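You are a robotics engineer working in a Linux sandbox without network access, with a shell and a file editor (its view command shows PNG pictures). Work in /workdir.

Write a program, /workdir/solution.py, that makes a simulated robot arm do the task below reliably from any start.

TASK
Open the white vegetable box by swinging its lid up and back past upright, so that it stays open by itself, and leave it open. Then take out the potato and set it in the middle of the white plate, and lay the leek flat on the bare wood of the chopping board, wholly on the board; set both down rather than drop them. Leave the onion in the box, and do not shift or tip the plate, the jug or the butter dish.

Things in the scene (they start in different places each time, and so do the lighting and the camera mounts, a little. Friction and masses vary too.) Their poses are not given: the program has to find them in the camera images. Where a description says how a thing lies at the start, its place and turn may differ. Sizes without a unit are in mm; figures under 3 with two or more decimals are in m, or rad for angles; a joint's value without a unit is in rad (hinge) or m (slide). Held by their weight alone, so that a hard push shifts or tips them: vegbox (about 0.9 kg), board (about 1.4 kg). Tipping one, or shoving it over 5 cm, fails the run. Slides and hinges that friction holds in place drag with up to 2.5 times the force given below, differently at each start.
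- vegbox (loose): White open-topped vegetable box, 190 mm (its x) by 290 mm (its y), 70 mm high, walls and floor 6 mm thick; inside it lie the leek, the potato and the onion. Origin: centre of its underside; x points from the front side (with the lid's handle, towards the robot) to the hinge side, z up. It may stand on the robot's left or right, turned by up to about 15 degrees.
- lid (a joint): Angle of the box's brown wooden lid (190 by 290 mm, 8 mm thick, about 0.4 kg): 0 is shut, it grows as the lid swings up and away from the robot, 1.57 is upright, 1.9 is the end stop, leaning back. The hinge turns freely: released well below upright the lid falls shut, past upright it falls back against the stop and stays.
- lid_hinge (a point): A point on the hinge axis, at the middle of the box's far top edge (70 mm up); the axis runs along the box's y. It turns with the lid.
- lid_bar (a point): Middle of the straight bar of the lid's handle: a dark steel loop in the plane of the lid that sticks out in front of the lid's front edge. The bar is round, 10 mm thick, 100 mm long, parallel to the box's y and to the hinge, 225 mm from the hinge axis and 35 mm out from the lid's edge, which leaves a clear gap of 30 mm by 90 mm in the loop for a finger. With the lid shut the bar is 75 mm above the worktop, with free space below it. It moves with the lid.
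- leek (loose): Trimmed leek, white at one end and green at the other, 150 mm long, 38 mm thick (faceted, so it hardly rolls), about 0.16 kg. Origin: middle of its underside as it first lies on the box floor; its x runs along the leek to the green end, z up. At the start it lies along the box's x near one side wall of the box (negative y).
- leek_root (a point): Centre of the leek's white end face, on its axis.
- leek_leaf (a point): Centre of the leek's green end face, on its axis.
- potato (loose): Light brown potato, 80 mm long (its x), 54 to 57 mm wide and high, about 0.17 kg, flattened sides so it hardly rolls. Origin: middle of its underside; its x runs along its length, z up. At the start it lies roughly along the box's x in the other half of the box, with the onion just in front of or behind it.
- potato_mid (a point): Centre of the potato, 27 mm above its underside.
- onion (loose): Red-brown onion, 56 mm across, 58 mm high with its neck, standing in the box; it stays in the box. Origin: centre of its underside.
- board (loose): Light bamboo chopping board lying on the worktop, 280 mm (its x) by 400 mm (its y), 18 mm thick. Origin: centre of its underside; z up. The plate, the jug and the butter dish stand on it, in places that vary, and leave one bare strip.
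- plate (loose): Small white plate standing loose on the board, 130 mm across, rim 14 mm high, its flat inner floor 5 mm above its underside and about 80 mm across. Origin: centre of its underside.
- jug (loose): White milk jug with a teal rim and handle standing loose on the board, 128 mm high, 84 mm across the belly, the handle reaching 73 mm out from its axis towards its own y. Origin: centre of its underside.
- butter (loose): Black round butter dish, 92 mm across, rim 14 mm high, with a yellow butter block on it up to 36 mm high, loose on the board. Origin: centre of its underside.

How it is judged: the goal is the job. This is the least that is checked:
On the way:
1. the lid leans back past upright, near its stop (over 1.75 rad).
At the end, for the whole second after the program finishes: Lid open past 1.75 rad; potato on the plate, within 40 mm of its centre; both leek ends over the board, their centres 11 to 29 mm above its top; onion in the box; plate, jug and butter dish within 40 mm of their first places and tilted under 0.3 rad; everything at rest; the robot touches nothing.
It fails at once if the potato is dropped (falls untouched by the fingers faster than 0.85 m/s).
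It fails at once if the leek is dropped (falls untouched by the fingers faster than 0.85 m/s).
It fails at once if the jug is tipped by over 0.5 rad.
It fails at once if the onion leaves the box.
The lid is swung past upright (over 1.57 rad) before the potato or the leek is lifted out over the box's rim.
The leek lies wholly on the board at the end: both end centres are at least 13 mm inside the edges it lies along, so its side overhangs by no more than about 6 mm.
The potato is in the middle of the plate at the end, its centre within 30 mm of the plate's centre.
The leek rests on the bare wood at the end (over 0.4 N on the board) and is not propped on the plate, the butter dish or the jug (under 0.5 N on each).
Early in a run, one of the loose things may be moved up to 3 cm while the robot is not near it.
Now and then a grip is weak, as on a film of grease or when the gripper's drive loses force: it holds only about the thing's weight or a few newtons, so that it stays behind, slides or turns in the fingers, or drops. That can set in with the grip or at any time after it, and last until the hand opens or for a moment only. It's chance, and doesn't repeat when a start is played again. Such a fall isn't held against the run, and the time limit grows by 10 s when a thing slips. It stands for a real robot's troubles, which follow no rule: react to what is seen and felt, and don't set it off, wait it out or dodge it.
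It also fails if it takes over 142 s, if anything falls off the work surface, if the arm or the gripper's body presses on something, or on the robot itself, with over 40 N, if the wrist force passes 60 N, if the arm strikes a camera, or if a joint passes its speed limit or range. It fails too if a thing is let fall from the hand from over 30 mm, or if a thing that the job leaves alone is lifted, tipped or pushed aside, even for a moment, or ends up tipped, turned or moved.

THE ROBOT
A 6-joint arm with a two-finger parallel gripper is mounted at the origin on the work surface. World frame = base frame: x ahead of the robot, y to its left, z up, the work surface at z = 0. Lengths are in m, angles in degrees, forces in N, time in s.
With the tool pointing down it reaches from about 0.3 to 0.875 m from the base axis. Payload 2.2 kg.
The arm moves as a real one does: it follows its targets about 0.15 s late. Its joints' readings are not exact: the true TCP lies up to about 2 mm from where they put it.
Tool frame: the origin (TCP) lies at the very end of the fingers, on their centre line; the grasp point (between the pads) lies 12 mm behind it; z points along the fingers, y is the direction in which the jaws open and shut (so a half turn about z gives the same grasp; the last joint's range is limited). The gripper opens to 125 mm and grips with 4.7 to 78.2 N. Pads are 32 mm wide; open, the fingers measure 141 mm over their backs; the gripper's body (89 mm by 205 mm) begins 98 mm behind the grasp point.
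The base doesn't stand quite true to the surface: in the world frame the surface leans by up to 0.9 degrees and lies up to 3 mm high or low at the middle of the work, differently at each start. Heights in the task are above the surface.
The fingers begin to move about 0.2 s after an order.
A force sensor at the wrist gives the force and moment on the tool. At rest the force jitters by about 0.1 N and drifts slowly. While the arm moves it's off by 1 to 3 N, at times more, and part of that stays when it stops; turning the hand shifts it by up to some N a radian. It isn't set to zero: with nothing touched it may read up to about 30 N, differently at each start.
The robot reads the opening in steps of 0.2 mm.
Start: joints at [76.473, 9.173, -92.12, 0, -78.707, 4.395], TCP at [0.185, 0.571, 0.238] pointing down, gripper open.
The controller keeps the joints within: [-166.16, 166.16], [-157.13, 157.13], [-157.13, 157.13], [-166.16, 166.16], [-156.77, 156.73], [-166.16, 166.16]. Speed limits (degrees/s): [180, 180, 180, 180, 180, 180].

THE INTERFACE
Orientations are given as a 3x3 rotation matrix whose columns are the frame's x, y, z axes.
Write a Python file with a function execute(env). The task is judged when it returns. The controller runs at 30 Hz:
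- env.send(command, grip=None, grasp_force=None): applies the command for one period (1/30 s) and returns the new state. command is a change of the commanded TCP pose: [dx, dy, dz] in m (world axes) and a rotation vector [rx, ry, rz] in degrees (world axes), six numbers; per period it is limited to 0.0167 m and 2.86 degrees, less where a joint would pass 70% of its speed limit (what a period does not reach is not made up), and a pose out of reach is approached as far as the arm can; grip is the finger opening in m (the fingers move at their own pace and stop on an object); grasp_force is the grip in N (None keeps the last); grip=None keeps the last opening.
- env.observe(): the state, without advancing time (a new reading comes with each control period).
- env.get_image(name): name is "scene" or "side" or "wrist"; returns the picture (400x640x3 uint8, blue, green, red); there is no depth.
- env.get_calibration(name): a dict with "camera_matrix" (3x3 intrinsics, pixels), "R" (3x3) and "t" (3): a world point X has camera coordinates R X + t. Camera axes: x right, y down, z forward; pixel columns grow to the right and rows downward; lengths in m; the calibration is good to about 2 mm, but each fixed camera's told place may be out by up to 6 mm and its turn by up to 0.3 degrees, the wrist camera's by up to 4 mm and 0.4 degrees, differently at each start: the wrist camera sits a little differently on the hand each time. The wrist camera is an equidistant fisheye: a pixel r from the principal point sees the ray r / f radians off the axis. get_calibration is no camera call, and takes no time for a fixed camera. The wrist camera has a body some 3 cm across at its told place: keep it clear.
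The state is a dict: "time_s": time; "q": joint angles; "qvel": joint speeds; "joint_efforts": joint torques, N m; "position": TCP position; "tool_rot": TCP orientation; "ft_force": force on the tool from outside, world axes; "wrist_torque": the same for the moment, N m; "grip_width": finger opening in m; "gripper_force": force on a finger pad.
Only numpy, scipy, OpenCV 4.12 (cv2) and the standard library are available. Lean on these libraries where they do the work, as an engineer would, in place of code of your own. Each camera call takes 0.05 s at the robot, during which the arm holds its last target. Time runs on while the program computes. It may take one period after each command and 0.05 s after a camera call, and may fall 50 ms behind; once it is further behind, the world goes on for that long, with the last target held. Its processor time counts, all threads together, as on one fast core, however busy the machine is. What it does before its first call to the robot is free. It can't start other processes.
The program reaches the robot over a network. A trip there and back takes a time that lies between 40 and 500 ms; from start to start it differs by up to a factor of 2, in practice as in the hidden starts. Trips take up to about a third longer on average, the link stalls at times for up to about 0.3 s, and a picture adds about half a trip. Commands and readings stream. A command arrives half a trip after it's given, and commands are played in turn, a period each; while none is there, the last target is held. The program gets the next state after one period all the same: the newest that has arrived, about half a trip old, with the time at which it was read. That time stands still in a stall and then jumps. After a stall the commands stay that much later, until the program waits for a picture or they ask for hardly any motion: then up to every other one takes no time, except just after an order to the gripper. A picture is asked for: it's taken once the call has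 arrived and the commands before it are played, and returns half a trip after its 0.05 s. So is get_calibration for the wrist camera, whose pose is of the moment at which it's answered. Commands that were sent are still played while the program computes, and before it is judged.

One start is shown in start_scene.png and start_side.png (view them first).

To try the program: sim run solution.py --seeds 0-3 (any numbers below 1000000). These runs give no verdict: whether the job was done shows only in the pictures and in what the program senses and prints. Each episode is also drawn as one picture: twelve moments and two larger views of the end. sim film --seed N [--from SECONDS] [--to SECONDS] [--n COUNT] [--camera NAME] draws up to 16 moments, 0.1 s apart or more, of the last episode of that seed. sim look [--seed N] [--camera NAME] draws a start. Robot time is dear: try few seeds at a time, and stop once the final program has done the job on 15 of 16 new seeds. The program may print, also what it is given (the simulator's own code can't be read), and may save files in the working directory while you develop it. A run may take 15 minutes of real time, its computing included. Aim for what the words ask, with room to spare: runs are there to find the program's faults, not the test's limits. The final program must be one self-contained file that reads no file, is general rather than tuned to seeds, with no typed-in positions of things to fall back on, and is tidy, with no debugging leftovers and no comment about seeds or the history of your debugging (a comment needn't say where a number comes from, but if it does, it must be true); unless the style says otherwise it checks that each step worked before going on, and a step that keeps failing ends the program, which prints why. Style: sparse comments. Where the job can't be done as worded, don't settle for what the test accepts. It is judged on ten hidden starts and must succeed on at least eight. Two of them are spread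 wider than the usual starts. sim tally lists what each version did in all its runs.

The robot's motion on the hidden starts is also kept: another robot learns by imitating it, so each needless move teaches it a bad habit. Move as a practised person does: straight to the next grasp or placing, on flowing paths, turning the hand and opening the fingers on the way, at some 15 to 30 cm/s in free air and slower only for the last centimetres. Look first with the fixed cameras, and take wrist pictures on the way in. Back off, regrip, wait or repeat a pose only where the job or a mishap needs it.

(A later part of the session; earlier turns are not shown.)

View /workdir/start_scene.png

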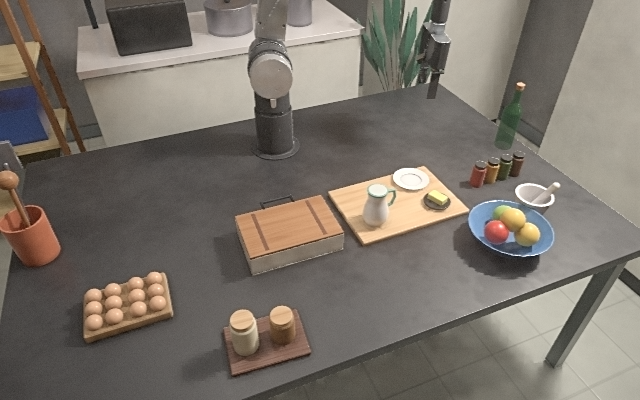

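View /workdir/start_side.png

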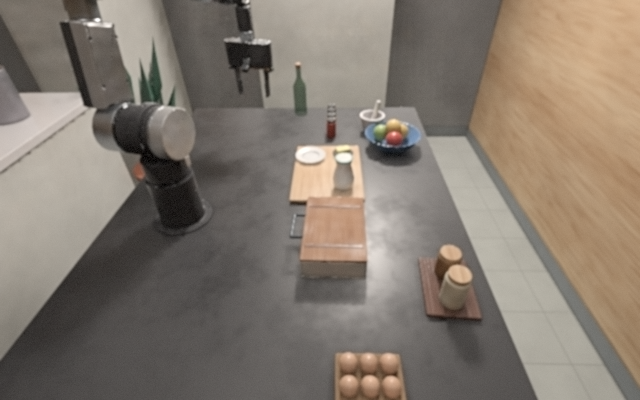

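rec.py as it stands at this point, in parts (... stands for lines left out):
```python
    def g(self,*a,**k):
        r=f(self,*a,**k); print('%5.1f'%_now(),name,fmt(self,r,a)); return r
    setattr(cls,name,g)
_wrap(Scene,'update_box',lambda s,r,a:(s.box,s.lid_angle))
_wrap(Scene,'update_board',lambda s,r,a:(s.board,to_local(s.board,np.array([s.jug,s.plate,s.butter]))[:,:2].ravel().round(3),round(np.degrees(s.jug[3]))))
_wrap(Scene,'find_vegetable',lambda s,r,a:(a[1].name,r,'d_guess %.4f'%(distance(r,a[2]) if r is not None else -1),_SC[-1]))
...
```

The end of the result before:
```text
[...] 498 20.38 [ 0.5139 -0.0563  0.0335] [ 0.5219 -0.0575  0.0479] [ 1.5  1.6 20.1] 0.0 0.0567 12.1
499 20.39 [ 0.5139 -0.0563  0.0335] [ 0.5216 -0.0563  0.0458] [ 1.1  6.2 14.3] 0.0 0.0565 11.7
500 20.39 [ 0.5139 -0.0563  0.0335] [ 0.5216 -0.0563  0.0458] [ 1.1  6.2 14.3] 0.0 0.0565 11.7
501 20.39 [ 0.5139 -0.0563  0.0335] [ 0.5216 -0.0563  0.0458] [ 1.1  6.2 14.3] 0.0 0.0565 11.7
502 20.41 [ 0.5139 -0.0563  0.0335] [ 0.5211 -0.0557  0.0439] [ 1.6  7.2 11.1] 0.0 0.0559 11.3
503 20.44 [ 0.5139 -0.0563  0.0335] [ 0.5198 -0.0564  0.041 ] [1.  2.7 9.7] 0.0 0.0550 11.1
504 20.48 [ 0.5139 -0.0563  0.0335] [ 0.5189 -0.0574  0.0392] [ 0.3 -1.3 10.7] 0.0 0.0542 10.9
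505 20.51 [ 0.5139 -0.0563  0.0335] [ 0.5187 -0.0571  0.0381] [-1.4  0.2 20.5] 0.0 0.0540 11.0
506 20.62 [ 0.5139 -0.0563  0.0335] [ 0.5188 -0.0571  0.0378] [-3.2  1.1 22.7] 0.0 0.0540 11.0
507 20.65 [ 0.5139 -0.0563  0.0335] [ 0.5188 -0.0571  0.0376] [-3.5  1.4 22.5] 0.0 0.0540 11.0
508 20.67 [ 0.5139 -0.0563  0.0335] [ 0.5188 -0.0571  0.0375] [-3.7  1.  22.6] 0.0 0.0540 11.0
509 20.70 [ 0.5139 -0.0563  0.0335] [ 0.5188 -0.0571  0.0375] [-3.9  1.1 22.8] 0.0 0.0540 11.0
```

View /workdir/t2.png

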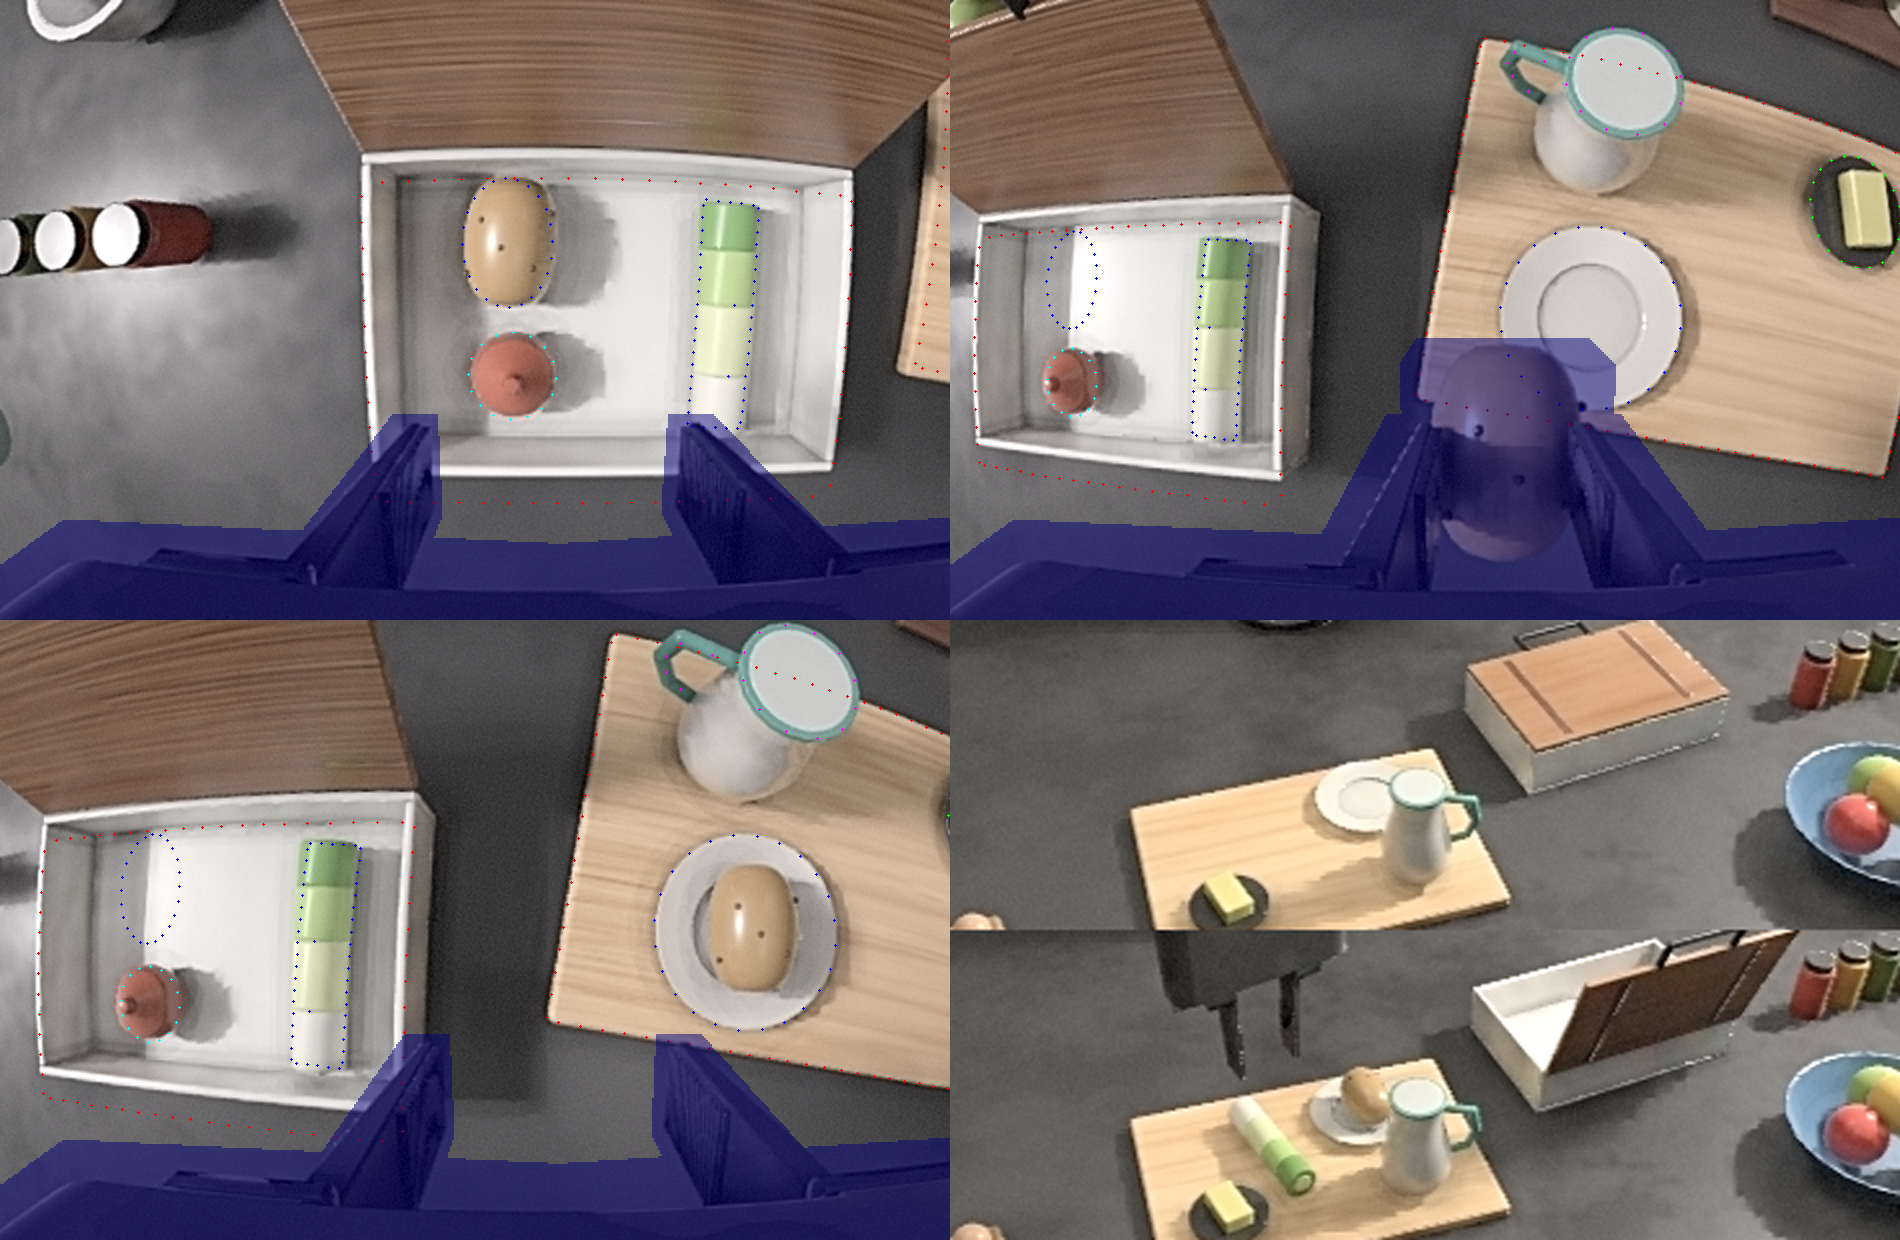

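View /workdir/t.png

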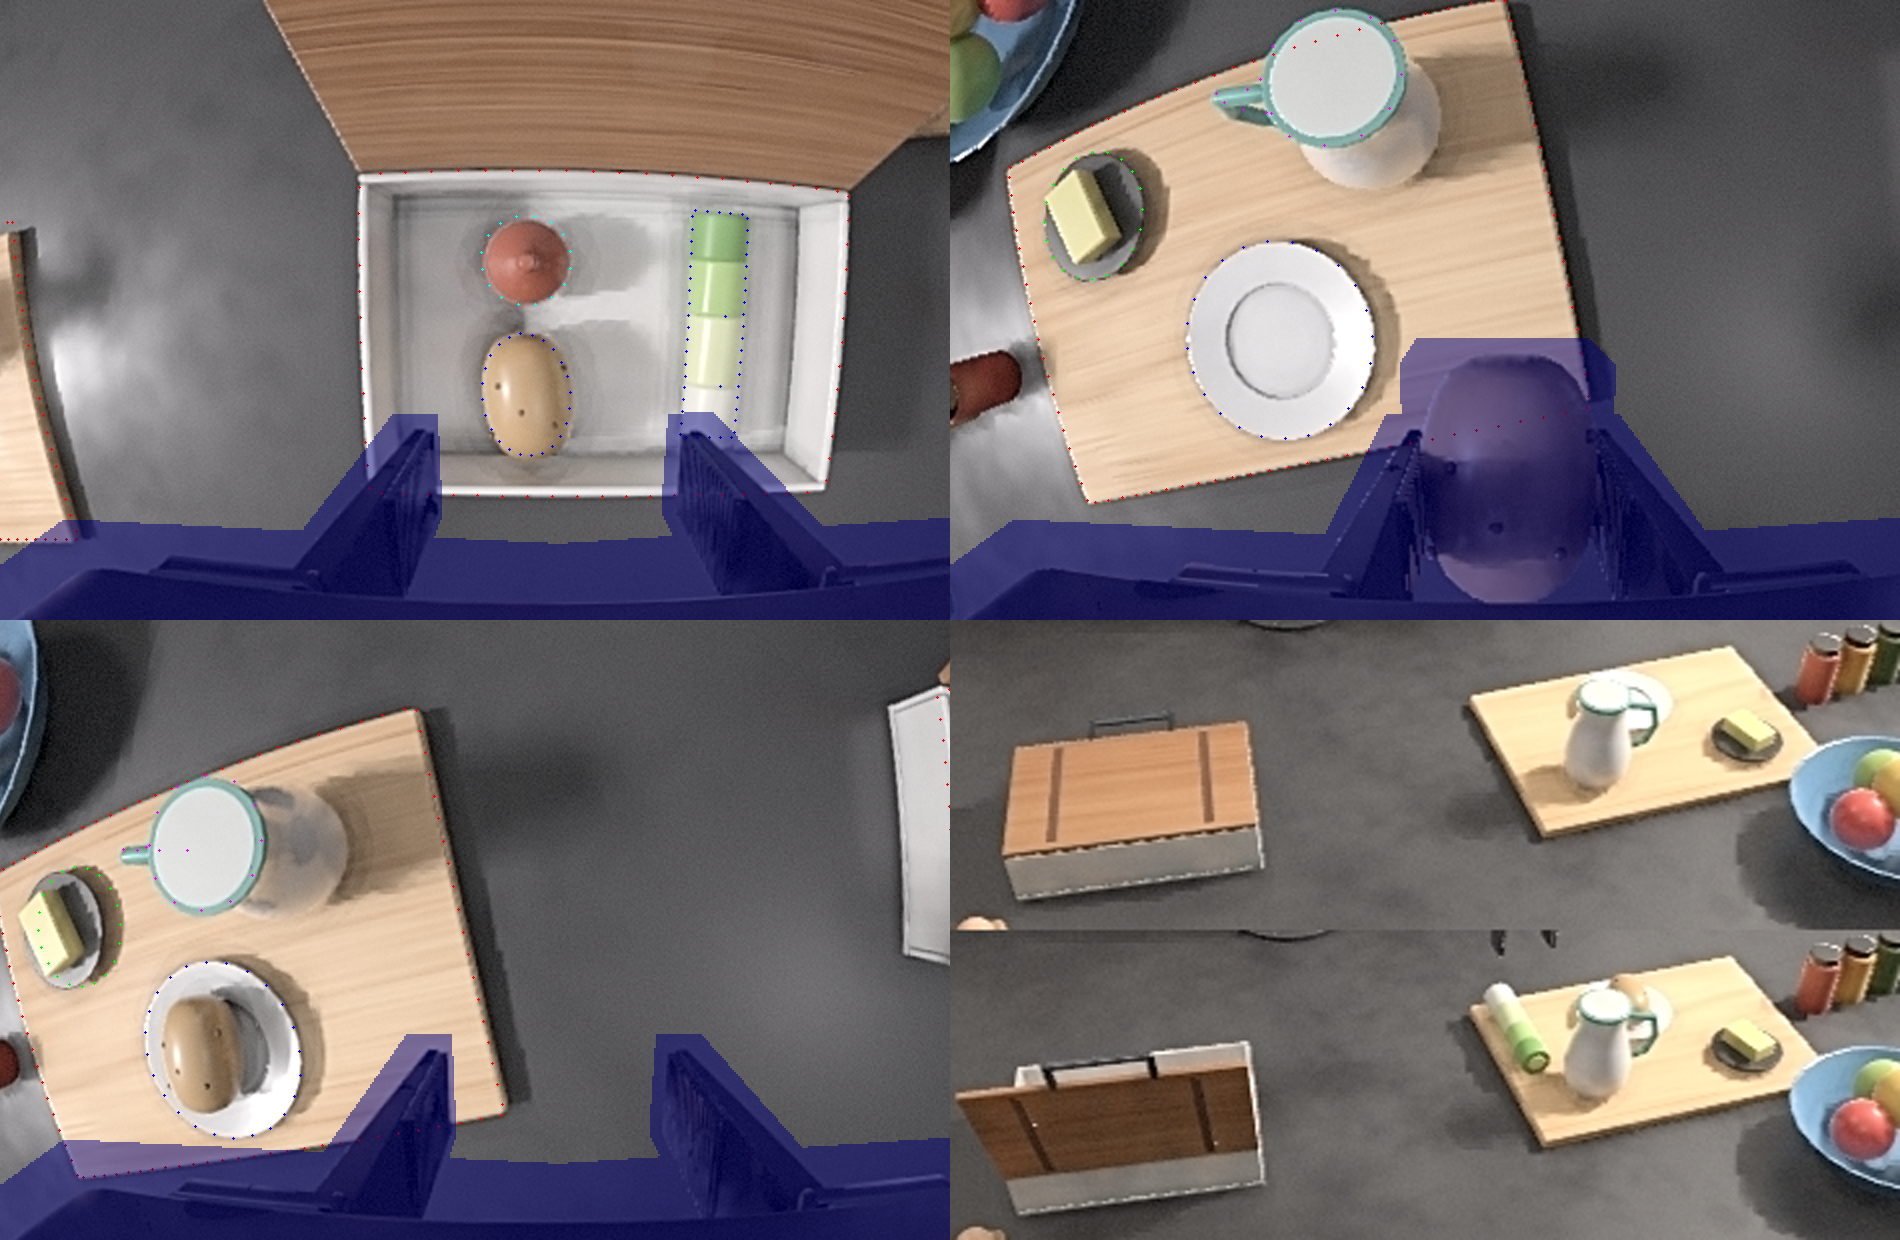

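```bash
cd /workdir; python3 - <<'E'
from ed import *
rep('BAR_OPENING, BAR_CAGE, BAR_DEPTH, BAR_GRIP = 0.036, 0.015, 0.018, 7.0','BAR_RADIUS, BAR_OPENING, BAR_CAGE, BAR_DEPTH, BAR_GRIP = 0.005, 0.036, 0.014, 0.02, 6.0')
rep('= 0.8, 1.87, 1.9','= 1.0, 1.87, 1.9')
rep('''        arc[:, :3] -= BAR_DEPTH * hand_rotation(arc)[:, :, 2]''','''        depth = BAR_DEPTH - 1.2 * BAR_RADIUS * np.minimum(angles, 1.25)  # the bar rolls towards the tips
        arc[:, :3] -= depth[:, None] * hand_rotation(arc)[:, :, 2]''')
rep('GRIP, FINGER_ROOM = 11.0','GRIP, FINGER_ROOM = 8.0')
rep('TRIES, BUMP = 4,','TRIES, BUMP = 6,')
rep('class Plate(Pattern):','''class Rim(Slab):
    def layers(self, c):
        return [ramp(c.bgr[..., 0], 60, 230) * ramp(c.warmth, 0.2, 0.1) - 0.5]

    def kernels(self, x, y, yaw):
        return [contrast(np.minimum(self.half[0] - np.abs(x), self.half[1] - np.abs(y)), 0.008, 0.012)]


class Plate(Pattern):''')
rep('''class Slab(Pattern):
    def __init__(self, half, height):
        self.half, self.height, self.radius = half, height, np.hypot(*half) + 0.02
''','''class Slab(Pattern):
    """A wooden rectangle; its edge is where `channels` (blue, green, red) falls off outwards."""
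    channels, least_score = (-1, 0, 1), 0.25

    def __init__(self, half, height, bottom):
        self.half, self.height, self.bottom, self.radius = half, height, bottom, np.hypot(*half) + 0.02
''')
rep('class Rim(Slab):\n','class Rim(Slab):\n    """The white rim of the open box."""\n    channels, least_score = (1, 0, 0), 0.1\n\n')
rep('''def fit_rectangle(view, pose, half, top, bottom, channel_weights, reaches=(5, 2.5)):
    """Refine a slab's pose from the edges where the weighted colour falls off outwards."""
    start = pose
    points, normals = outline(half, top, 0.008)''','''def track_slab(view, slab, guess):
    """Pose of a slab near `guess`, fitted to its edges in one picture, or None."""
    start, score = match([(view, 1)], slab, guess, 0.05, 0.004, guess[3] + np.radians(np.arange(-12, 13, 2)))
    if score < slab.least_score:
        return None
    pose = start
    points, normals = outline(slab.half, slab.height, 0.008)''')
rep('points[facing, 2] = bottom','points[facing, 2] = slab.bottom')
rep('for reach in reaches:','for reach in (8, 4, 2.5):')
rep('np.float32(channel_weights)','np.float32(slab.channels)')
rep('''            return start
''','''            return None
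''')
rep('''    WOOD, WHITE = (-1, 0, 1), (1, 0, 0)
''','''    LID, RIM, WOOD = Slab(BOX, LID_TOP, BOX_RIM), Rim(BOX, BOX_RIM, 0.0), Slab(BOARD, BOARD_TOP, 0.0)
''')
rep('Slab(BOX, LID_TOP))','self.LID)'); rep('Slab(BOARD, BOARD_TOP))','self.WOOD)')
between('    def track_slab(self','    def update_box','')
between('''        if self.lid_angle == 0 or (c.seen''','    def update_onion','''        if (c.seen & (c.warmth > 0.12)).sum() > 0.75 * max(c.seen.sum(), 40):
            self.lid_angle = 0.0
        box = track_slab(view, self.RIM if self.lid_angle else self.LID, self.box)
        if box is not None:
            self.box = box
        return box is not None

''')
rep('"""Find the box and whether its lid is shut."""','"""Look whether the lid is shut; returns whether the box was found."""')
between('    def update_board(self','    def find_tableware','''    def update_board(self, view, weight=1.0, fade=1.0, tolerance=0.0):
        board = track_slab(view, self.WOOD, self.board)
        if board is not None and distance(board, self.board) >= tolerance:
            self.board = board
        self.views = [(older, fade * w) for older, w in self.views[-6:]] + [(view, weight)]
        self.find_tableware()

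''')
rep('scene.update_board(view, tolerance=0.01)','scene.update_board(view, weight=0.4, tolerance=0.01)')
rep('scene.update_board(view, tolerance=0.006)','scene.update_board(view, fade=0.4, tolerance=0.006)')
rep('''        return [ramp(c.red, 0.85 * c.wood.red, 0.5 * c.wood.red) - 0.5, yellow]''','''        dark = ramp(c.red, 0.85 * c.wood.red, 0.5 * c.wood.red)
        grey = ramp(c.warmth, 0.8 * c.wood.warmth, 0.4 * c.wood.warmth)
        return [np.maximum(dark, grey) - 0.5, yellow]''')
rep('''                scene.update_box(self.look_from(over_bar, rise=scene.lid_angle > 0))
''','''                if not scene.update_box(self.look_from(over_bar, rise=scene.lid_angle > 0)):
                    raise GiveUp("the box is not where it was seen")
''')
# hold monitoring
rep('''return self.state["grip_width"] < 0.7 * self.held_width or (self.closed and limp)
''','''return self.state["grip_width"] < 0.45 * self.held_width or (self.closed and limp)

    def hold_trouble(self):
        if self.lost_hold():
            return self.mishap("it slipped out of the fingers")
        if self.load and self.state["grip_width"] < min(0.93 * 2 * self.load.half[1], self.held_width - 0.003):
            return self.mishap("it slid down in the fingers")
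        return None

    def reckon_slide(self):
        """A round load hangs the lower, the narrower the place at which it is held."""
        share = self.state["grip_width"] / (2 * self.load.half[1])
        if share < 0.93:
            self.held_width = self.state["grip_width"]
            self.load.offset[2] = -self.load.veg.half[1] * (1 + np.sqrt(1 - share ** 2)) - 0.005
''')
rep('''            if self.lost_hold():
                mishap = self.mishap("it slipped out of the fingers")
                for k''','''            if mishap := self.hold_trouble():
                for k''')
rep('''        if self.lost_hold():
            raise self.mishap("it slipped out of the fingers")
        return self.view(image)''','''        if mishap := self.hold_trouble():
            raise mishap
        return self.view(image)''')
rep('''                raise self.mishap("it slipped out of the fingers")
            pressed''','''                raise self.hold_trouble()
            pressed''')
rep('range(6 * RATE)','range(9 * RATE)')
rep('''            if arm.load and not arm.lost_hold():
                return''','''            if arm.load and not arm.lost_hold():
                arm.reckon_slide()
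                return''')
rep('return self.arm.held_width + 0.022','return 2 * self.arm.load.half[1] + 0.022')
rep('''        options = []
        for lift''','''        room, climb = (0.04, 0.1) if self.arm.load else (0.03, 0.05)
        options = []
        for lift''')
rep('(0.05 + lift)','(climb + lift)'); rep('np.min(near_ends, 0), 0.03)','np.min(near_ends, 0), room)')
save()
E
python3 replay.py runs/r215113_10129.pkl runs/r215113_10128.pkl runs/r215114* runs/r21493*; python3 off1.py | grep Slab | cut -d, -f4,6,8 | tr '\n' ' '
sed -i 's/(s.box,s.lid_angle)/(s.box,s.lid_angle,_SC[-1])/' rec.py
cat solution.py rec.py > dev.py; sim run dev.py --seeds 3,8,9,10 | sed 's/array//g;s/np.float64//g' > last.txt; grep -v plan_potato last.txt; python3 plot.py $(grep FILE last.txt | awk '{print $2}')
```

View /workdir/p.png

```text
0 [0.4567 0.2925 0.     0.0442] ['Slab 0.57']
1 [ 0.4719  0.2941 -0.0023  0.0387] ['Rim 0.58', 'Onion 0.91', 'Potato 0.75', 'Potato 0.69', 'Leek 0.84', 'Leek 0.86']
2 [ 0.4719  0.2941 -0.0023  0.0387] ['Slab 0.63', 'Plate 0.69', 'Plate 0.72', 'Butter 0.72', 'Butter 0.71', 'Jug 0.87', 'Jug 0.90']
3 [ 0.4719  0.2941 -0.0023  0.0387] ['Slab 0.69', 'Plate 0.69', 'Plate 0.71', 'Butter 0.73', 'Butter 0.72', 'Jug 0.89', 'Jug 0.92']
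0 [ 0.437  -0.3368 -0.0048 -0.2077] ['Slab 0.56']
1 [ 0.4398 -0.3348 -0.0072 -0.217 ] ['Rim 0.53', 'Onion 0.91', 'Potato 0.78', 'Potato 0.70', 'Leek 0.80', 'Leek 0.85']
2 [ 0.4398 -0.3348 -0.0072 -0.217 ] ['Slab 0.63', 'Plate 0.45', 'Plate 0.48', 'Butter 0.24', 'Butter 0.24', 'Jug 0.24', 'Jug 0.24']
3 [ 0.4398 -0.3348 -0.0072 -0.217 ] ['Slab 0.60', 'Plate 0.48', 'Plate 0.49', 'Butter 0.25', 'Butter 0.25', 'Jug 0.24', 'Jug 0.24']
0 [ 0.5351  0.3091  0.0061 -0.1341] ['Slab 0.54']
1 [ 0.5396  0.311   0.0039 -0.1426] ['Rim 0.53', 'Onion 0.92', 'Potato 0.67', 'Potato 0.65', 'Leek 0.69', 'Leek 0.75']
2 [ 0.5396  0.311   0.0039 -0.1426] ['Slab 0.57', 'Plate 0.63', 'Plate 0.64', 'Butter 0.75', 'Butter 0.76', 'Jug 0.76', 'Jug 0.79']
3 [ 0.5396  0.311   0.0039 -0.1426] ['Slab 0.56', 'Plate 0.69', 'Plate 0.71', 'Butter 0.77', 'Butter 0.78', 'Jug 0.80', 'Jug 0.82']
0 [ 0.5123 -0.2658  0.0011 -0.0602] ['Slab 0.55']
1 [ 0.5108 -0.2669  0.0011 -0.0665] ['Rim 0.48', 'Onion 0.93', 'Potato 0.78', 'Potato 0.70', 'Leek 0.73', 'Leek 0.85']
2 [ 0.5108 -0.2669  0.0011 -0.0665] ['Slab 0.54', 'Plate 0.68', 'Plate 0.72', 'Butter 0.61', 'Butter 0.61', 'Jug 0.12', 'Jug 0.12']
3 [ 0.5108 -0.2669  0.0011 -0.0665] ['Slab 0.46', 'Plate 0.68', 'Plate 0.71', 'Butter 0.61', 'Butter 0.62', 'Jug 0.12', 'Jug 0.12']
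0 [ 0.5741  0.2017 -0.0013 -0.1122] ['Slab 0.57']
1 [ 0.5865  0.1974 -0.0022 -0.1248] ['Rim 0.51', 'Onion 0.94', 'Potato 0.64', 'Potato 0.63', 'Leek 0.72', 'Leek 0.81']
2 [ 0.5865  0.1974 -0.0022 -0.1248] ['Slab 0.67', 'Plate 0.60', 'Plate 0.62', 'Butter 0.77', 'Butter 0.79', 'Jug 0.45', 'Jug 0.45']
3 [ 0.5865  0.1974 -0.0022 -0.1248] ['Slab 0.47', 'Plate 0.62', 'Plate 0.65', 'Butter 0.79', 'Butter 0.80', 'Jug 0.48', 'Jug 0.49']
0 [ 0.4369 -0.3369 -0.005  -0.2079] ['Slab 0.56']
1 [ 0.4398 -0.3348 -0.0071 -0.2166] ['Rim 0.54', 'Onion 0.91', 'Potato 0.76', 'Potato 0.69', 'Leek 0.81', 'Leek 0.85']
2 [ 0.4398 -0.3348 -0.0071 -0.2166] ['Slab 0.66', 'Plate 0.46', 'Plate 0.48', 'Butter 0.24', 'Butter 0.24', 'Jug 0.24', 'Jug 0.24']
0 [ 0.4565  0.2924 -0.0004  0.0442] ['Slab 0.57']
1 [ 0.47    0.2942 -0.0021  0.0404] ['Rim 0.54', 'Onion 0.91', 'Potato 0.78', 'Potato 0.72', 'Leek 0.84', 'Leek 0.86']
2 [ 0.47    0.2942 -0.0021  0.0404] ['Slab 0.65', 'Plate 0.70', 'Plate 0.74', 'Butter 0.71', 'Butter 0.72', 'Jug 0.86', 'Jug 0.88']
3 [ 0.47    0.2942 -0.0021  0.0404] ['Slab 0.66', 'Plate 0.71', 'Plate 0.72', 'Butter 0.73', 'Butter 0.72', 'Jug 0.87', 'Jug 0.92']
0 [ 0.4826 -0.2809 -0.003  -0.2032] ['Slab 0.58']
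1 [ 0.4819 -0.2819 -0.0019 -0.2027] ['Rim 0.48', 'Onion 0.92', 'Potato 0.75', 'Potato 0.67', 'Leek 0.76', 'Leek 0.81']
2 [ 0.4819 -0.2819 -0.0019 -0.2027] ['Slab 0.63', 'Plate 0.61', 'Plate 0.65', 'Butter 0.50', 'Butter 0.50', 'Jug 0.79', 'Jug 0.80']
3 [ 0.4819 -0.2819 -0.0019 -0.2027] ['Slab 0.68', 'Plate 0.62', 'Plate 0.63', 'Butter 0.49', 'Butter 0.49', 'Jug 0.78', 'Jug 0.81']
 'Plate 0.39', 'Butter 0.39', 'Jug 0.53']  'Plate 0.25', 'Butter 0.19', 'Jug 0.24']  'Plate 0.26', 'Butter 0.24', 'Jug 0.24']  'Plate 0.29', 'Butter 0.39', 'Jug 0.28']  'Plate 0.36', 'Butter 0.37', 'Jug 0.48']  'Plate 0.27', 'Butter 0.22', 'Jug 0.24']  'Plate 0.26', 'Butter 0.27', 'Jug 0.11']  'Plate 0.36', 'Butter 0.34', 'Jug 0.34']  'Plate 0.25', 'Butter 0.30', 'Jug 0.35']  'Plate 0.29', 'Butter 0.18', 'Jug 0.28']  'Plate 0.25', 'Butter 0.20', 'Jug 0.22']  'Plate 0.30', 'Butter 0.24', 'Jug 0.21']  'Plate 0.27', 'Butter 0.29', 'Jug 0.33']  'Plate 0.31', 'Butter 0.35', 'Jug 0.30']  'Plate 0.34', 'Butter 0.33', 'Jug 0.34']  'Plate 0.37', 'Butter 0.38', 'Jug 0.38']  'Plate 0.35', 'Butter 0.28', 'Jug 0.39']  'Plate 0.34', 'Butter 0.26', 'Jug 0.32'] seed 3: ran (37.03 s, 0.19 s of it while the program computed)
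  peaks (forces smoothed over 0.04 s; joint_speed as a share of its limit): {'wrist_N': 13.81, 'joint_speed': 0.43}
  printed:
    FILE /workdir/runs/r215306_13756.pkl
      4.2 update_box (([0.4567, 0.2925, 0.    , 0.0442]), 0.0, 'Slab 0.57')
      6.4 close (0.0098, ([-2.8, -0.2,  3.7]), ([0.3268, 0.2868, 0.055 , 1.615 , 0.    , 0.    ]))
     12.6 update_box (([ 0.4611,  0.2933, -0.0024,  0.0367]), 1.9, 'Rim 0.54')
     12.7 find_vegetable ('potato', ([0.5016, 0.3593, 0.0036, 0.0349]), 'd_guess 0.0774', 'Potato 0.69')
     12.7 find_vegetable ('leek', ([0.4611, 0.2153, 0.0036, 0.0349]), 'd_guess 0.0780', 'Leek 0.86')
     15.2 close (0.0544, ([-0.6, -0.6,  1.6]), ([ 0.5016,  0.3593,  0.0166,  0.0349, -0.06  ,  0.    ]))
     18.5 update_board (([ 0.5692, -0.1459, -0.0034, -0.0704]), ([ 0.066,  0.105, -0.061,  0.086,  0.069, -0.118]), 75)
     22.1 touch_down ((0.0019), ([-1.3,  0.6,  3.5]), ([ 0.5146, -0.0565,  0.0304]), ([ 0.5142, -0.0559,  0.0284,  0.0015, -0.0579, -0.0013]))
     24.8 update_board (([ 0.5692, -0.1459, -0.0034, -0.0704]), ([ 0.066,  0.105, -0.061,  0.086,  0.069, -0.118]), 75)
     24.8 find_vegetable ('potato', ([ 0.5142, -0.0574,  0.0196,  0.    ]), 'd_guess 0.0015', 'Potato 0.66')
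     24.9 find_vegetable ('leek', ([0.4626, 0.2183, 0.0036, 0.    ]), 'd_guess 0.0034', 'Leek 0.81')
     27.7 close (0.038, ([-0.4,  0.3,  1. ]), ([0.4611, 0.2153, 0.0116, 0.0349, 0.    , 0.    ]))
     27.7 plan_leek (([-0.0264, -0.041 ,  0.026 ]), ([ 0.54  , -0.185 ,  0.0226,  0.0614,  0.    ,  0.    ]), 'gap 0.0256 edge 0.0367')
     31.7 touch_down ((0.0026), ([-0.4,  1.1,  2.5]), ([ 0.5408, -0.1848,  0.0241]), ([ 0.54  , -0.185 ,  0.0215,  0.0614,  0.    ,  0.    ]))
     34.1 find_vegetable ('leek', ([ 0.54  , -0.185 ,  0.0146,  0.0698]), 'd_guess 0.0000', 'Leek 0.87')
    done: lid open, potato on the plate, leek on the board
    ['Slab 0.18', 'Slab 0.26', 'Plate 0.29', 'Plate 0.29', 'Butter 0.38', 'Butter 0.39', 'Jug 0.27', 'Jug 0.28', 'Slab 0.57', 'Rim 0.54', 'Onion 0.91', 'Slab 0.65', 'Plate 1.29', 'Plate 1.31', 'Butter 1.66', 'Butter 1.69', 'Jug 2.00', 'Jug 2.16', 'Slab 0.67', 'Plate 1.62', 'Plate 1.65', 'Butter 2.06', 'Butter 2.08', 'Jug 2.60', 'Jug 2.74']
seed 8: ran (38.0 s, 0.33 s of it while the program computed)
  peaks (forces smoothed over 0.04 s; joint_speed as a share of its limit): {'wrist_N': 12.28, 'joint_speed': 0.52}
  printed:
    FILE /workdir/runs/r215306_13759.pkl
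      6.2 update_box (([ 0.5363, -0.1427, -0.0015,  0.1445]), 0.0, 'Slab 0.51')
      8.4 close (0.0095, ([-2.9, -0.1,  4.3]), ([ 0.4077, -0.1614,  0.0535,  1.7153,  0.    ,  0.    ]))
     14.8 update_box (([ 0.5235, -0.143 , -0.0034,  0.1353]), 1.9, 'Rim 0.48')
     14.9 find_vegetable ('potato', ([ 0.5565, -0.071 ,  0.0026,  0.    ]), 'd_guess 0.0792', 'Potato 0.66')
     14.9 find_vegetable ('leek', ([ 0.537 , -0.2225,  0.0026,  0.0698]), 'd_guess 0.0806', 'Leek 0.71')
     17.3 close (0.0558, ([-0.5,  0.4,  1.2]), ([ 0.5565, -0.071 ,  0.0156,  0.    , -0.06  ,  0.    ]))
     20.1 update_board (([ 0.5416,  0.2479, -0.0051, -0.0293]), ([-0.066,  0.123, -0.036, -0.034,  0.064,  0.11 ]), 55)
     22.8 touch_down ((0.0024), ([2.5, 3.5, 2.5]), ([0.5052, 0.2158, 0.032 ]), ([ 0.5046,  0.2149,  0.0297, -0.8741, -0.0585,  0.0005]))
     25.6 update_board (([ 0.5416,  0.2479, -0.0051, -0.0293]), ([-0.066,  0.123, -0.036, -0.034,  0.064,  0.11 ]), 90)
     25.6 find_vegetable ('potato', ([0.5046, 0.2179, 0.0179, 2.4435]), 'd_guess 0.0030', 'Potato 0.68')
     25.7 find_vegetable ('leek', ([ 0.5385, -0.224 ,  0.0026,  0.0349]), 'd_guess 0.0021', 'Leek 0.65')
     28.8 close (0.0382, ([0.1, 0.6, 1.4]), ([ 0.537 , -0.2225,  0.0106,  0.0698,  0.    ,  0.    ]))
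     28.8 plan_leek (([ 0.0107, -0.158 ,  0.026 ]), ([ 0.5477,  0.0897,  0.0209, -0.0293,  0.    ,  0.    ]), 'gap 0.0253 edge 0.0230')
     32.7 touch_down ((0.0022), ([-0.7,  0.8,  4.4]), ([0.5487, 0.0894, 0.0222]), ([ 0.5477,  0.0897,  0.02  , -0.0293,  0.    ,  0.    ]))
     35.1 find_vegetable ('leek', ([0.5492, 0.0882, 0.0129, 0.    ]), 'd_guess 0.0021', 'Leek 0.86')
    done: lid open, potato on the plate, leek on the board
    ['Slab 0.17', 'Slab 0.11', 'Plate 0.28', 'Plate 0.29', 'Butter 0.19', 'Butter 0.18', 'Jug 0.27', 'Jug 0.28', 'Slab 0.51', 'Rim 0.48', 'Onion 0.90', 'Slab 0.66', 'Plate 1.47', 'Plate 1.56', 'Butter 1.32', 'Butter 1.33', 'Jug 1.68', 'Jug 1.74', 'Slab 0.73', 'Plate 1.75', 'Plate 1.89', 'Butter 1.61', 'Butter 1.61', 'Jug 1.95', 'Jug 2.06']
seed 9: ran (35.9 s, 0.33 s of it while the program computed)
  peaks (forces smoothed over 0.04 s; joint_speed as a share of its limit): {'wrist_N': 9.92, 'joint_speed': 0.41}
  printed:
    FILE /workdir/runs/r215306_13761.pkl
      4.2 update_box (([ 0.5771,  0.253 , -0.0044,  0.1394]), 0.0, 'Slab 0.46')
      6.4 close (0.0091, ([-1. ,  0.3,  3. ]), ([0.4484, 0.2349, 0.0506, 1.7102, 0.    , 0.    ]))
     12.7 update_box (([ 0.568 ,  0.2481, -0.0036,  0.1385]), 1.9, 'Rim 0.43')
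     12.7 find_vegetable ('potato', ([0.5215, 0.2871, 0.0024, 0.0349]), 'd_guess 0.0607', 'Potato 0.64')
     12.7 find_vegetable ('leek', ([0.58  , 0.1731, 0.0024, 0.0698]), 'd_guess 0.0760', 'Leek 0.80')
     15.1 close (0.0552, ([-0.2,  0.3,  1.1]), ([0.5215, 0.2871, 0.0154, 0.0349, 0.    , 0.    ]))
     18.3 update_board (([ 0.5789, -0.1929, -0.0013,  0.0854]), ([ 0.07 ,  0.114, -0.064,  0.126,  0.067, -0.101]), 110)
     21.2 touch_down ((0.0014), ([-0.7,  0.2,  2.7]), ([ 0.504 , -0.0737,  0.0336]), ([ 0.5039, -0.0729,  0.0322,  0.1012,  0.0014, -0.0004]))
     23.7 update_board (([ 0.5789, -0.1929, -0.0013,  0.0854]), ([ 0.07 ,  0.114, -0.064,  0.126,  0.067, -0.101]), 110)
     23.7 find_vegetable ('potato', ([ 0.5024, -0.0774,  0.0217,  0.1745]), 'd_guess 0.0047', 'Potato 0.69')
     23.7 find_vegetable ('leek', ([0.5845, 0.1746, 0.0024, 0.0698]), 'd_guess 0.0047', 'Leek 0.77')
     26.5 close (0.038, ([-0.4,  0.8,  1.4]), ([0.58  , 0.1731, 0.0104, 0.0698, 0.    , 0.    ]))
     26.5 plan_leek (([-0.0314, -0.005 ,  0.026 ]), ([ 0.548 , -0.2006,  0.0247,  0.2172,  0.    ,  0.    ]), 'gap 0.0266 edge 0.0317')
     30.9 touch_down ((0.0023), ([-0.3,  0.4,  2.6]), ([ 0.5486, -0.2004,  0.0257]), ([ 0.548 , -0.2006,  0.0234,  0.2172,  0.    ,  0.    ]))
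     33.2 find_vegetable ('leek', ([ 0.5465, -0.2036,  0.0167,  0.2269]), 'd_guess 0.0034', 'Leek 0.85')
    done: lid open, potato on the plate, leek on the board
    ['Slab 0.21', 'Slab 0.19', 'Plate 0.25', 'Plate 0.25', 'Butter 0.31', 'Butter 0.30', 'Jug 0.35', 'Jug 0.35', 'Slab 0.46', 'Rim 0.43', 'Onion 0.92', 'Slab 0.56', 'Plate 0.89', 'Plate 0.90', 'Butter 1.51', 'Butter 1.53', 'Jug 1.87', 'Jug 1.88', 'Slab 0.59', 'Plate 1.18', 'Plate 1.19', 'Butter 1.87', 'Butter 1.88', 'Jug 2.38', 'Jug 2.39']
seed 10: ran (40.25 s, 0.3 s of it while the program computed)
  peaks (forces smoothed over 0.04 s; joint_speed as a share of its limit): {'wrist_N': 12.46, 'joint_speed': 0.39}
  printed:
    FILE /workdir/runs/r215306_13762.pkl
      5.8 update_box (([ 0.5938, -0.1449, -0.0054, -0.1757]), 0.0, 'Slab 0.58')
      8.1 close (0.0091, ([ 1.2, -0.2, -1. ]), ([ 0.4658, -0.1222,  0.0496,  1.3951,  0.    ,  0.    ]))
     14.3 update_box (([ 0.5882, -0.1372, -0.005 , -0.1799]), 1.9, 'Rim 0.51')
     14.3 find_vegetable ('potato', ([ 0.5537, -0.0922,  0.001 ,  2.81  ]), 'd_guess 0.0567', 'Potato 0.66')
     14.3 find_vegetable ('leek', ([ 0.5822, -0.2062,  0.001 ,  6.1261]), 'd_guess 0.0693', 'Leek 0.82')
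     16.7 close (0.054, ([ 0.3, -0.5,  0.7]), ([ 0.5537, -0.0922,  0.014 , -0.3316,  0.    ,  0.    ]))
     19.6 update_board (([0.4847, 0.295 , 0.0002, 0.066 ]), ([ 0.071, -0.112, -0.058,  0.036,  0.064,  0.109]), 85)
     23.8 touch_down ((0.0019), ([-1.3, -0.5,  4. ]), ([0.4244, 0.3272, 0.033 ]), ([ 0.4247,  0.327 ,  0.0311, -0.301 ,  0.0024,  0.0008]))
     26.8 update_board (([0.4847, 0.295 , 0.0002, 0.066 ]), ([ 0.071, -0.112, -0.056,  0.036,  0.064,  0.109]), 85)
     26.8 find_vegetable ('potato', ([0.4292, 0.339 , 0.0232, 2.8798]), 'd_guess 0.0128', 'Potato 0.62')
     26.9 find_vegetable ('leek', ([ 0.5867, -0.2092,  0.001 ,  6.1261]), 'd_guess 0.0054', 'Leek 0.70')
     30.2 close (0.038, ([-0. , -0.1,  1. ]), ([ 0.5822, -0.2062,  0.009 , -0.1571,  0.    ,  0.    ]))
     30.2 plan_leek (([-0.0521, -0.16  ,  0.026 ]), ([ 0.4432,  0.1319,  0.0262, -0.064 ,  0.    ,  0.    ]), 'gap 0.0124 edge 0.0110')
     35.0 touch_down ((0.0014), ([-0.7, -0.1,  1.1]), ([0.4436, 0.1316, 0.0244]), ([ 0.4432,  0.1319,  0.023 , -0.064 ,  0.    ,  0.    ]))
     37.3 find_vegetable ('leek', ([ 0.4447,  0.1349,  0.0182, -0.0698]), 'd_guess 0.0034', 'Leek 0.87')
    done: lid open, potato on the plate, leek on the board
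    ['Slab 0.20', 'Slab 0.15', 'Plate 0.25', 'Plate 0.25', 'Butter 0.21', 'Butter 0.20', 'Jug 0.21', 'Jug 0.22', 'Slab 0.58', 'Rim 0.51', 'Onion 0.92', 'Slab 0.52', 'Plate 1.04', 'Plate 1.06', 'Butter 1.09', 'Butter 1.11', 'Jug 1.74', 'Jug 1.86', 'Slab 0.60', 'Plate 1.19', 'Plate 1.28', 'Butter 1.36', 'Butter 1.39', 'Jug 2.19', 'Jug 2.40']
seed 3 drawn, picture: /workdir/pics/film_34_3.png
seed 8 drawn, picture: /workdir/pics/film_34_8.png
seed 9 drawn, picture: /workdir/pics/film_34_9.png
seed 10 drawn, picture: /workdir/pics/film_34_10.png
4 run
```

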